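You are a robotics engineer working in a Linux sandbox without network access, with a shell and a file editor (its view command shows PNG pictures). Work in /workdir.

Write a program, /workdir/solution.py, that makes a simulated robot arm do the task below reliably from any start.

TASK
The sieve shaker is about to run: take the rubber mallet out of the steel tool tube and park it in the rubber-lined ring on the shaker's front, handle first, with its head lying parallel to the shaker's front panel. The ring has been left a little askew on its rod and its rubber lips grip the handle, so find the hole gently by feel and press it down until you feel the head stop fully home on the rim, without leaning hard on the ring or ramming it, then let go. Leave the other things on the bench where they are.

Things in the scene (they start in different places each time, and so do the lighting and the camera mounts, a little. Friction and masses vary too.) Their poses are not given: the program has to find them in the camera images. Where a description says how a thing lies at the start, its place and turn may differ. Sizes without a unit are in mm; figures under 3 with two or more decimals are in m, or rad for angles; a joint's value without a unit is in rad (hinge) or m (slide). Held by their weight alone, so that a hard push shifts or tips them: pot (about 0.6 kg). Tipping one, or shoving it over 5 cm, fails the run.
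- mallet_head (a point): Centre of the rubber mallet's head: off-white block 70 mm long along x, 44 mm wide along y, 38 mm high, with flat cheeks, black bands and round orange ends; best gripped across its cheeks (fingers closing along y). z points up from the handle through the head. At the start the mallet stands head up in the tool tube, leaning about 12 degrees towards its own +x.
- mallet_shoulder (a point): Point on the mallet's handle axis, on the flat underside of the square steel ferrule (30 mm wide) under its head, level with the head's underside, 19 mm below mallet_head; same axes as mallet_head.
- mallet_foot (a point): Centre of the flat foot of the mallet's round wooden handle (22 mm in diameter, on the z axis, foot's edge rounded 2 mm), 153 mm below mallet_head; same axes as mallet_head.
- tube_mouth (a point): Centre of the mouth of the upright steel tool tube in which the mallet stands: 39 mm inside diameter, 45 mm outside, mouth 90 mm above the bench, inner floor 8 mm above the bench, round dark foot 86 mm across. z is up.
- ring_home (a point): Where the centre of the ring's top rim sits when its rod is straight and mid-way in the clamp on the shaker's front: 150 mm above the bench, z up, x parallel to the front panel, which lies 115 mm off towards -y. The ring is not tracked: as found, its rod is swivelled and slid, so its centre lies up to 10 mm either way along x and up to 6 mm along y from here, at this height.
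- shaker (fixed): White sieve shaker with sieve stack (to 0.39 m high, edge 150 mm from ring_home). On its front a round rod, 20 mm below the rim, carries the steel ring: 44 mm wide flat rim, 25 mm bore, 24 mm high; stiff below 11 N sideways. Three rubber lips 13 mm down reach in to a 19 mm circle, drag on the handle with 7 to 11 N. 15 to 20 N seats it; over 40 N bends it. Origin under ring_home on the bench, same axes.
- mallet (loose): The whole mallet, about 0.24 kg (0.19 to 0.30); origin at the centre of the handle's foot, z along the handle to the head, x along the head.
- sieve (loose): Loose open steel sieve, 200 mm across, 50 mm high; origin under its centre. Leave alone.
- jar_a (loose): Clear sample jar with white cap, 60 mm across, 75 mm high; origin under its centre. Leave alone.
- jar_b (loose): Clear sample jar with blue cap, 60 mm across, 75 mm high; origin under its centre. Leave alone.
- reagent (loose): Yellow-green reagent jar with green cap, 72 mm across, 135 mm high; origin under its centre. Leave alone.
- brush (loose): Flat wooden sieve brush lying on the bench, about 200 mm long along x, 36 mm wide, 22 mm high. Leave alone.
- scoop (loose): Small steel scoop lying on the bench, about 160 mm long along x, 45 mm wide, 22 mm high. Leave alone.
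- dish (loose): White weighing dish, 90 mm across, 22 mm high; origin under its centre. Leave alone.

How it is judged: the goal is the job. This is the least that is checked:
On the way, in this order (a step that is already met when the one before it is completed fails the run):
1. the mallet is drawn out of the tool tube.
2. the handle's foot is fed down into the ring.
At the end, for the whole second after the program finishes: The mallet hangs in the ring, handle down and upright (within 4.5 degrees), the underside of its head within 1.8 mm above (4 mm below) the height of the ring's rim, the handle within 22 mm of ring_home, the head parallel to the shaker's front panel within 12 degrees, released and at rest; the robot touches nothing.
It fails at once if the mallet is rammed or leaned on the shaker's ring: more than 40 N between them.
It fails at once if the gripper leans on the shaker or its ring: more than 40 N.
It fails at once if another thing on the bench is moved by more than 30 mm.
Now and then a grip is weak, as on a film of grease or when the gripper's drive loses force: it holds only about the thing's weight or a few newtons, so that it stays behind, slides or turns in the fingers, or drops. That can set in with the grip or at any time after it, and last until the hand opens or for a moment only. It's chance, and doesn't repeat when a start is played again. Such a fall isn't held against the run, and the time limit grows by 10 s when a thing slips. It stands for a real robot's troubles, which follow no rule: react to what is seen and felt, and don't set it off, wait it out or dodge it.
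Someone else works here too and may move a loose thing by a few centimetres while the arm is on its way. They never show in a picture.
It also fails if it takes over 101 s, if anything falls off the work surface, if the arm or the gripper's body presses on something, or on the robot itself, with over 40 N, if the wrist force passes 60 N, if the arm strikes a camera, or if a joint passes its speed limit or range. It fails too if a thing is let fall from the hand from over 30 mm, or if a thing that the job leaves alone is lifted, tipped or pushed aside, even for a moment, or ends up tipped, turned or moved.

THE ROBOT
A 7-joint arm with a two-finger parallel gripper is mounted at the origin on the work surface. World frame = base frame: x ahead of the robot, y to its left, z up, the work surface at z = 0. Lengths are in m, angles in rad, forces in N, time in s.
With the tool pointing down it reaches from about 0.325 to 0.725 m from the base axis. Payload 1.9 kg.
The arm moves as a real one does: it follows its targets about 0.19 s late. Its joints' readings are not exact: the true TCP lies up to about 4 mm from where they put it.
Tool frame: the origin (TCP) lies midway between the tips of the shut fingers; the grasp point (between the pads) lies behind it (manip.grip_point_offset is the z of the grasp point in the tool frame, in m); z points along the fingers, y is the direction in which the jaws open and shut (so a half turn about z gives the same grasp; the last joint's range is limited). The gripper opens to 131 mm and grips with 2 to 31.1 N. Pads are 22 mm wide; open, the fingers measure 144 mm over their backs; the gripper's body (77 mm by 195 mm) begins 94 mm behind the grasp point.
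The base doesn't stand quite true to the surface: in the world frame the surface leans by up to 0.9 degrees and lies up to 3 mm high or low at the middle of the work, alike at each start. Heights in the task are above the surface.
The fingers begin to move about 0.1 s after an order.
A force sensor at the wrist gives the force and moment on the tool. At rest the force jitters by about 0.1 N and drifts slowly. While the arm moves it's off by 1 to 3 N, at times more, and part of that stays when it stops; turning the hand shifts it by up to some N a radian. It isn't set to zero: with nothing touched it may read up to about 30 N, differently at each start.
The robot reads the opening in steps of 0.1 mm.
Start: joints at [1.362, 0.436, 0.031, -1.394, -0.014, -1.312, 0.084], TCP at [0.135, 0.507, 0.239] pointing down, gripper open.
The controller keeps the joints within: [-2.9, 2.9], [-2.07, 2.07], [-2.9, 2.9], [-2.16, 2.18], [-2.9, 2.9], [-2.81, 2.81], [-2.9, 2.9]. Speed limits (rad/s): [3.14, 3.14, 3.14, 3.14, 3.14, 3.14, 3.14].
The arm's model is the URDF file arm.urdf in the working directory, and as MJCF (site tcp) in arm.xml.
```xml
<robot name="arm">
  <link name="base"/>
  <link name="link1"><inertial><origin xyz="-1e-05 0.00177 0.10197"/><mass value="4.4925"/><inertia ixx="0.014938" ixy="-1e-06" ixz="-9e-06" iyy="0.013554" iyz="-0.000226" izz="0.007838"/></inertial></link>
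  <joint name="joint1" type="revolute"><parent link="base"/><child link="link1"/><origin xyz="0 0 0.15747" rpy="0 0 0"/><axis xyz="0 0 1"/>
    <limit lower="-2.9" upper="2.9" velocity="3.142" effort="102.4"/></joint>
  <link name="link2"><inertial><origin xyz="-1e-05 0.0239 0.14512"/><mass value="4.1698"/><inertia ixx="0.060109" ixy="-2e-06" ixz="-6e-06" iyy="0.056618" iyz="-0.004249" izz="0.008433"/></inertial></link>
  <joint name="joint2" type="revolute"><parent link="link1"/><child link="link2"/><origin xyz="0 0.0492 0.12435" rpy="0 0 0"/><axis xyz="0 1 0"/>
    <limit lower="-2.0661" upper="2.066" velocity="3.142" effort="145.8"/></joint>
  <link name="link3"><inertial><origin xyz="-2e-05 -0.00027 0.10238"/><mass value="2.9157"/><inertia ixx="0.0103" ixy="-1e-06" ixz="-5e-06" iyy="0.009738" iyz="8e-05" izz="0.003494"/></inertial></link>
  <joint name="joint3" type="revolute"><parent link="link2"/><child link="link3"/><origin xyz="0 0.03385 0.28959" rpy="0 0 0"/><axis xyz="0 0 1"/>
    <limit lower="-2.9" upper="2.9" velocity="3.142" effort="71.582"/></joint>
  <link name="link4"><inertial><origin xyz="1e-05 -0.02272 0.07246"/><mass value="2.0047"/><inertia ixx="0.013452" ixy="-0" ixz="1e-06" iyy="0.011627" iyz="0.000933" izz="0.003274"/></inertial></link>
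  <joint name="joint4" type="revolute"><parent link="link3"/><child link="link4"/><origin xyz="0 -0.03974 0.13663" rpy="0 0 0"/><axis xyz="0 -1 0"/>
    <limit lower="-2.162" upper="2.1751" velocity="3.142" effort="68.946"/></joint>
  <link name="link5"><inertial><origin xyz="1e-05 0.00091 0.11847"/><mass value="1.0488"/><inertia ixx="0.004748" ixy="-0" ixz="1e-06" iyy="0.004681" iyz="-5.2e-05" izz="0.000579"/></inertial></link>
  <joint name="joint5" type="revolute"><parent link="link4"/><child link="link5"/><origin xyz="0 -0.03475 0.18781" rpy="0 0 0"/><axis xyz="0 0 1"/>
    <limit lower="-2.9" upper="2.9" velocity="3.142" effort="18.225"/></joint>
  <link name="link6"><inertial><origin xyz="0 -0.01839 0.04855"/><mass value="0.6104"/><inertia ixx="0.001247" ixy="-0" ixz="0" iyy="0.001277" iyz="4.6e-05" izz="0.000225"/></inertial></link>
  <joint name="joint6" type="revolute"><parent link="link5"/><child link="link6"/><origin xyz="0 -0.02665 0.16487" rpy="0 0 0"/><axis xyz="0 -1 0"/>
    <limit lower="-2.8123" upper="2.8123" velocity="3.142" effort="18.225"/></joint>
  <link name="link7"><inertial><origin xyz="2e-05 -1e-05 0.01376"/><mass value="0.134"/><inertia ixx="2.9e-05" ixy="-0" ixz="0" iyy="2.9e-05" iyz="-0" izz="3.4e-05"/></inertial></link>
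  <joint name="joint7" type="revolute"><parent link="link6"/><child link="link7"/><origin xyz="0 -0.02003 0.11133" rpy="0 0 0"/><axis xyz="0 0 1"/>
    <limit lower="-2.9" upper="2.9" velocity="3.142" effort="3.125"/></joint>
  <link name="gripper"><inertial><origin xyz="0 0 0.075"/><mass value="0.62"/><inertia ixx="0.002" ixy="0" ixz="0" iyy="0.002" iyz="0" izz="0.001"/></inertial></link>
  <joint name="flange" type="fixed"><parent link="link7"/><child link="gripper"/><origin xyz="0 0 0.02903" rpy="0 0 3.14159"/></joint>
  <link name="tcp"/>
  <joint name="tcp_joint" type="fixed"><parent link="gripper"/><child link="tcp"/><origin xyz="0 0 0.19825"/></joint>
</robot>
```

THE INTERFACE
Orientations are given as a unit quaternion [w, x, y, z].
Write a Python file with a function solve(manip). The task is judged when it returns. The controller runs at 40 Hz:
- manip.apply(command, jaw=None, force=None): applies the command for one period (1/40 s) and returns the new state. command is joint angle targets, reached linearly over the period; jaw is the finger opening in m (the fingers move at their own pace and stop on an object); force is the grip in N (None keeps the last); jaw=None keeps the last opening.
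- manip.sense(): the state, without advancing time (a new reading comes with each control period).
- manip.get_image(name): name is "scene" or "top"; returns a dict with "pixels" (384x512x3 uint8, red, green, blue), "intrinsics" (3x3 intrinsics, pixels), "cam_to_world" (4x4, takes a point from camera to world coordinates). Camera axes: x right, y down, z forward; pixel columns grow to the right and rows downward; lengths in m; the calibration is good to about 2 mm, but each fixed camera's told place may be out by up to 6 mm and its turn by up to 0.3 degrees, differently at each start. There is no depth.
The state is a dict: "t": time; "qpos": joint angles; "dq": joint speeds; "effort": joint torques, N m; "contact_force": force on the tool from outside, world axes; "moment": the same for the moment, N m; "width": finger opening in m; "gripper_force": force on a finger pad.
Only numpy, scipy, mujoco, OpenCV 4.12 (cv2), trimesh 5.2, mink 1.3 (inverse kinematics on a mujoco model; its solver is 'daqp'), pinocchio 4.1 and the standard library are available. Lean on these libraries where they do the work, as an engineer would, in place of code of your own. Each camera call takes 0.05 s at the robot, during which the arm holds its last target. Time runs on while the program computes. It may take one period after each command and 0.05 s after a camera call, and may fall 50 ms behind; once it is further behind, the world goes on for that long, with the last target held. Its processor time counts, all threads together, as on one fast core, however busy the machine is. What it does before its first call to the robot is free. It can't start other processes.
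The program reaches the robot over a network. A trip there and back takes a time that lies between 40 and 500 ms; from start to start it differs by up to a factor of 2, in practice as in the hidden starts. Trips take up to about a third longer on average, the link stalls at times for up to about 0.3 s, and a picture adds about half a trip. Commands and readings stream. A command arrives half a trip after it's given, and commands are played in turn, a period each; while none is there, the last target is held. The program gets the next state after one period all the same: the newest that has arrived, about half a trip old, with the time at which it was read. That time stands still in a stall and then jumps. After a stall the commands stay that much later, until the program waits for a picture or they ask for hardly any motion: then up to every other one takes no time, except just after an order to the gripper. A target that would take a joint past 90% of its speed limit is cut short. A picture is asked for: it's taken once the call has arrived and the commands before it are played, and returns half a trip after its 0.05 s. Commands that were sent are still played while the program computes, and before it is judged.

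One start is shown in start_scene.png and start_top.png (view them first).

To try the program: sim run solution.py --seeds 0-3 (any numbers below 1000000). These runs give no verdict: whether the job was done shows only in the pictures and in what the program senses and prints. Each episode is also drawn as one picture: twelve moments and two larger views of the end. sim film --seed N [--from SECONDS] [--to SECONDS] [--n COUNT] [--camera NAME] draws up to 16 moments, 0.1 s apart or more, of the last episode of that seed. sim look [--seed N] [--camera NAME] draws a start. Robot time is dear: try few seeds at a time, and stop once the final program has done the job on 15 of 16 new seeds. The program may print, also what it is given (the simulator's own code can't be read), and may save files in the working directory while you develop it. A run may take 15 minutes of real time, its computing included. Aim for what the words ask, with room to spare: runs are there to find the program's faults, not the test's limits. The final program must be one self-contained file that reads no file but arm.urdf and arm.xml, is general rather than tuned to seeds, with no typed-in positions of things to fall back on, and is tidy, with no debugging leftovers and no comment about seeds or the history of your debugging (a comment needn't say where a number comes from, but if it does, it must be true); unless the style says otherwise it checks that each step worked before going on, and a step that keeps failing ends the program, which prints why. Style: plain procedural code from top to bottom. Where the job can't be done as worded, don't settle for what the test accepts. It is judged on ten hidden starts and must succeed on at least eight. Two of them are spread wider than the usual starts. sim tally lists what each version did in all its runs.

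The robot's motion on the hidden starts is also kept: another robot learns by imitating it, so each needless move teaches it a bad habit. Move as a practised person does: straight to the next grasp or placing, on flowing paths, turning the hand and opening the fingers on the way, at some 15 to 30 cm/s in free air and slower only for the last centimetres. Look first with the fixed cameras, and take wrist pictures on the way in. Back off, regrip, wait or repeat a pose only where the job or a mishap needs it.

View /workdir/start_scene.png

View /workdir/start_top.png

```bash
cd /workdir; ls -la; cat arm.xml; sim --help; sim run --help; sim look --help; sim film --help; nproc; which python python3
```

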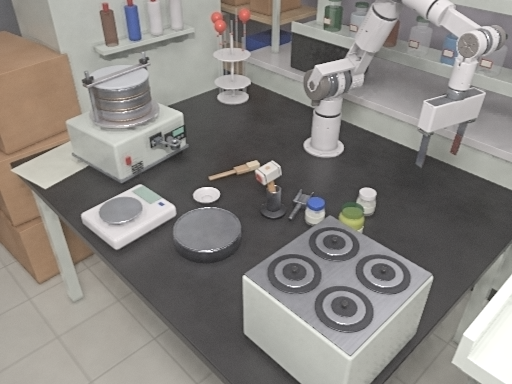

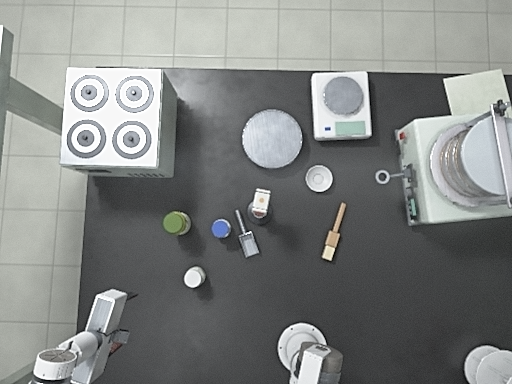

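```text
total 564
drwxr-xr-x  3 agent agent   4096 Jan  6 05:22 .
drwxr-xr-x 23 root  root    4096 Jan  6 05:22 ..
-rw-r--r--  1 agent agent   3476 Jan  1  1970 arm.urdf
-rw-r--r--  1 agent agent   2415 Jan  1  1970 arm.xml
drwxr-xr-x  2 agent agent   4096 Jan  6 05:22 pics
-rw-r--r--  1 agent agent 275931 Jan  1  1970 start_scene.png
-rw-r--r--  1 agent agent 276530 Jan  1  1970 start_top.png
<mujoco model="arm">
  <compiler angle="radian" eulerseq="XYZ"/>
  <worldbody>
    <body name="link1" pos="0 0 0.15747" euler="0 0 0">
      <joint name="joint1" axis="0 0 1" range="-2.9 2.9" armature="1.27"/>
      <inertial pos="-1e-05 0.00177 0.10197" mass="4.4925" fullinertia="0.014938 0.013554 0.007838 -1e-06 -9e-06 -0.000226"/>
      <body name="link2" pos="0 0.0492 0.12435" euler="0 0 0">
        <joint name="joint2" axis="0 1 0" range="-2.0661 2.066" armature="2.02"/>
        <inertial pos="-1e-05 0.0239 0.14512" mass="4.1698" fullinertia="0.060109 0.056618 0.008433 -2e-06 -6e-06 -0.004249"/>
        <body name="link3" pos="0 0.03385 0.28959" euler="0 0 0">
          <joint name="joint3" axis="0 0 1" range="-2.9 2.9" armature="0.621"/>
          <inertial pos="-2e-05 -0.00027 0.10238" mass="2.9157" fullinertia="0.0103 0.009738 0.003494 -1e-06 -5e-06 8e-05"/>
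          <body name="link4" pos="0 -0.03974 0.13663" euler="0 0 0">
            <joint name="joint4" axis="0 -1 0" range="-2.162 2.1751" armature="0.595"/>
            <inertial pos="1e-05 -0.02272 0.07246" mass="2.0047" fullinertia="0.013452 0.011627 0.003274 -0 1e-06 0.000933"/>
            <body name="link5" pos="0 -0.03475 0.18781" euler="0 0 0">
              <joint name="joint5" axis="0 0 1" range="-2.9 2.9" armature="0.111"/>
              <inertial pos="1e-05 0.00091 0.11847" mass="1.0488" fullinertia="0.004748 0.004681 0.000579 -0 1e-06 -5.2e-05"/>
              <body name="link6" pos="0 -0.02665 0.16487" euler="0 0 0">
                <joint name="joint6" axis="0 -1 0" range="-2.8123 2.8123" armature="0.111"/>
                <inertial pos="0 -0.01839 0.04855" mass="0.6104" fullinertia="0.001247 0.001277 0.000225 -0 0 4.6e-05"/>
                <body name="link7" pos="0 -0.02003 0.11133" euler="0 0 0">
                  <joint name="joint7" axis="0 0 1" range="-2.9 2.9" armature="0.00833"/>
                  <inertial pos="2e-05 -1e-05 0.01376" mass="0.134" fullinertia="2.9e-05 2.9e-05 3.4e-05 -0 0 -0"/>
                  <body name="gripper" pos="0 0 0.02903" euler="0 0 3.14159">
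                    <inertial pos="0 0 0.075" mass="0.62" diaginertia="0.002 0.002 0.001"/>
                    <site name="tcp" pos="0 0 0.19825"/>
                  </body>
                </body>
              </body>
            </body>
          </body>
        </body>
      </body>
    </body>
  </worldbody>
</mujoco>usage: sim [-h] {run,look,film,tally} ...

positional arguments:
  {run,look,film,tally}

options:
  -h, --help            show this help message and exit
usage: sim run [-h] [--seeds SEEDS] [--film] program

positional arguments:
  program

options:
  -h, --help     show this help message and exit
  --seeds SEEDS
  --film
usage: sim look [-h] [--seed SEED] [--camera CAMERA]

options:
  -h, --help       show this help message and exit
  --seed SEED
  --camera CAMERA
usage: sim film [-h] [--seed SEED] [--from START] [--to STOP] [--n N]
                [--camera CAMERA]

options:
  -h, --help       show this help message and exit
  --seed SEED
  --from START
  --to STOP
  --n N
  --camera CAMERA
4
/bin/python
/bin/python3
```

```bash
cd /workdir; sim look --seed 1; sim look --seed 1 --camera top; ls pics; mkdir -p dev; cat > dev/grab.py <<'E'
import numpy as np, pickle, time, os
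def solve(manip):
    d={n:manip.get_image(n) for n in ("scene","top")}
    d['top2']=manip.get_image('top')
    d['s']=manip.sense()
    k=len([f for f in os.listdir('/workdir/dev') if f.endswith('.pkl')]) if os.path.isdir('/workdir/dev') else 0
    print(os.getcwd(), [a for a in dir(manip) if not a.startswith('_')], manip.grip_point_offset)
    print(d['s'])
    for n in ("scene","top"): print(d[n]['intrinsics'],d[n]['cam_to_world'], d[n].keys())
    pickle.dump(d,open('grab_%d.pkl'%time.time_ns(),'wb'))
E
sim run dev/grab.py --seeds 0; ls . dev pics
```

```text
picture: /workdir/pics/look_1.png
picture: /workdir/pics/look_2.png
look_1.png
look_2.png
seed 0: ran (2.27 s)
  peaks (forces smoothed over 0.04 s; joint_speed as a share of its limit): {'wrist_N': 0.12, 'joint_speed': 0.0}
  printed:
    /workdir ['Unreachable', 'apply', 'get_image', 'grip_point_offset', 'sense'] -0.0115
    {'t': 0.8833, 'qpos': array([ 1.36176713,  0.44489593,  0.0327835 , -1.39370791, -0.01182217,
           -1.3123484 ,  0.08369496]), 'dq': array([-1.30804577e-04, -1.97365521e-04, -4.78663886e-04, -4.38733643e-04,
            9.25219828e-05,  2.05244611e-04, -7.46723750e-05]), 'effort': array([-1.21902304e-01, -2.46952564e+01, -1.73919532e+00,  9.66906312e+00,
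           -6.78952927e-01, -8.85694682e-03, -4.49974281e-02]), 'contact_force': array([  5.76163938,  11.02599409, -18.73363623]), 'moment': array([ 0.29318081, -0.35707493, -0.11491635]), 'gripper_force': 0.0, 'width': 0.131193}
    [[464.78185491   0.         256.08248213]
     [  0.         464.78185491 194.64951358]
     [  0.           0.           1.        ]] [[-0.71491539  0.40617017 -0.56914126  1.30580178]
     [ 0.69895266  0.43726288 -0.5659208   0.96731091]
     [ 0.0190042  -0.80238829 -0.59649969  0.95732637]
     [ 0.          0.          0.          1.        ]] dict_keys(['pixels', 'intrinsics', 'cam_to_world'])
    [[369.16217696   0.         253.17473681]
     [  0.         369.16217696 188.07883727]
     [  0.           0.           1.        ]] [[-0.00735091 -0.99357847  0.11290609  0.38336004]
     [-0.99993716  0.00825938  0.00758053  0.13592803]
     [-0.00846438 -0.11284327 -0.99357675  1.25034017]
     [ 0.          0.          0.          1.        ]] dict_keys(['pixels', 'intrinsics', 'cam_to_world'])
1 run
.:
arm.urdf
arm.xml
dev
grab_1799212963573427044.pkl
pics
start_scene.png
start_top.png

dev:
grab.py

pics:
look_1.png
look_2.png
```

```bash
cd /workdir; sim run dev/grab.py --seeds 1-11 | grep -E "^seed"; mkdir dev/d; i=0; for f in $(ls grab_*.pkl); do mv $f dev/d/g$i.pkl; i=$((i+1)); done
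cat > dev/sheet.py <<'E'
import pickle,cv2,numpy as np
D=[pickle.load(open(f'/workdir/dev/d/g{i}.pkl','rb')) for i in range(12)]
for n in ('top','scene'):
    im=[d[n]['pixels'][...,::-1] for d in D]
    cv2.imwrite(f'/workdir/dev/{n}.png',np.vstack([np.hstack(im[r*3:r*3+3]) for r in range(4)]))
for d in D: print(d['top']['cam_to_world'][:3,3].round(3),d['scene']['cam_to_world'][:3,3].round(3),d['top']['intrinsics'][0],d['s']['t'],d['s']['qpos'].round(3))
E
python dev/sheet.py; python -c "
import cv2;print(cv2.imread('pics/look_1.png').shape)"
```

View /workdir/dev/top.png

View /workdir/dev/scene.png

```text
seed 1: ran (2.48 s)
seed 2: ran (2.24 s)
seed 3: ran (2.55 s)
seed 4: ran (2.4 s)
seed 5: ran (2.18 s)
seed 6: ran (2.38 s)
seed 7: ran (2.28 s)
seed 8: ran (2.43 s)
seed 9: ran (2.04 s)
seed 10: ran (2.33 s)
seed 11: ran (2.27 s)
[0.383 0.136 1.25 ] [1.306 0.967 0.957] [369.16217696   0.         253.17473681] 0.8833 [ 1.362  0.445  0.033 -1.394 -0.012 -1.312  0.084]
[0.366 0.146 1.272] [1.308 0.946 0.919] [369.16217696   0.         253.17473681] 1.075 [ 1.362  0.445  0.033 -1.394 -0.012 -1.312  0.084]
[0.377 0.163 1.277] [1.325 0.974 0.943] [369.16217696   0.         253.17473681] 0.8583 [ 1.362  0.445  0.033 -1.394 -0.012 -1.312  0.084]
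[0.367 0.133 1.275] [1.322 0.983 0.944] [369.16217696   0.         253.17473681] 1.0 [ 1.362  0.445  0.033 -1.394 -0.012 -1.312  0.084]
[0.39  0.146 1.278] [1.324 0.958 0.944] [369.16217696   0.         253.17473681] 1.1167 [ 1.362  0.445  0.033 -1.394 -0.012 -1.312  0.084]
[0.376 0.158 1.263] [1.312 0.955 0.943] [369.16217696   0.         253.17473681] 0.7917 [ 1.362  0.445  0.033 -1.394 -0.012 -1.312  0.084]
[0.363 0.137 1.256] [1.3   0.951 0.918] [369.16217696   0.         253.17473681] 0.8917 [ 1.362  0.445  0.033 -1.394 -0.012 -1.312  0.084]
[0.403 0.132 1.265] [1.307 0.962 0.95 ] [369.16217696   0.         253.17473681] 0.95 [ 1.362  0.445  0.033 -1.394 -0.012 -1.312  0.084]
[0.398 0.155 1.267] [1.339 0.967 0.918] [369.16217696   0.         253.17473681] 1.0333 [ 1.362  0.445  0.033 -1.394 -0.012 -1.312  0.084]
[0.376 0.146 1.276] [1.313 0.975 0.93 ] [369.16217696   0.         253.17473681] 0.675 [ 1.362  0.445  0.033 -1.394 -0.012 -1.312  0.084]
[0.373 0.138 1.282] [1.3   0.984 0.943] [369.16217696   0.         253.17473681] 0.8833 [ 1.362  0.445  0.033 -1.394 -0.012 -1.312  0.084]
[0.403 0.136 1.282] [1.309 0.972 0.941] [369.16217696   0.         253.17473681] 0.9083 [ 1.362  0.445  0.033 -1.394 -0.012 -1.312  0.084]
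(384, 512, 3)
```

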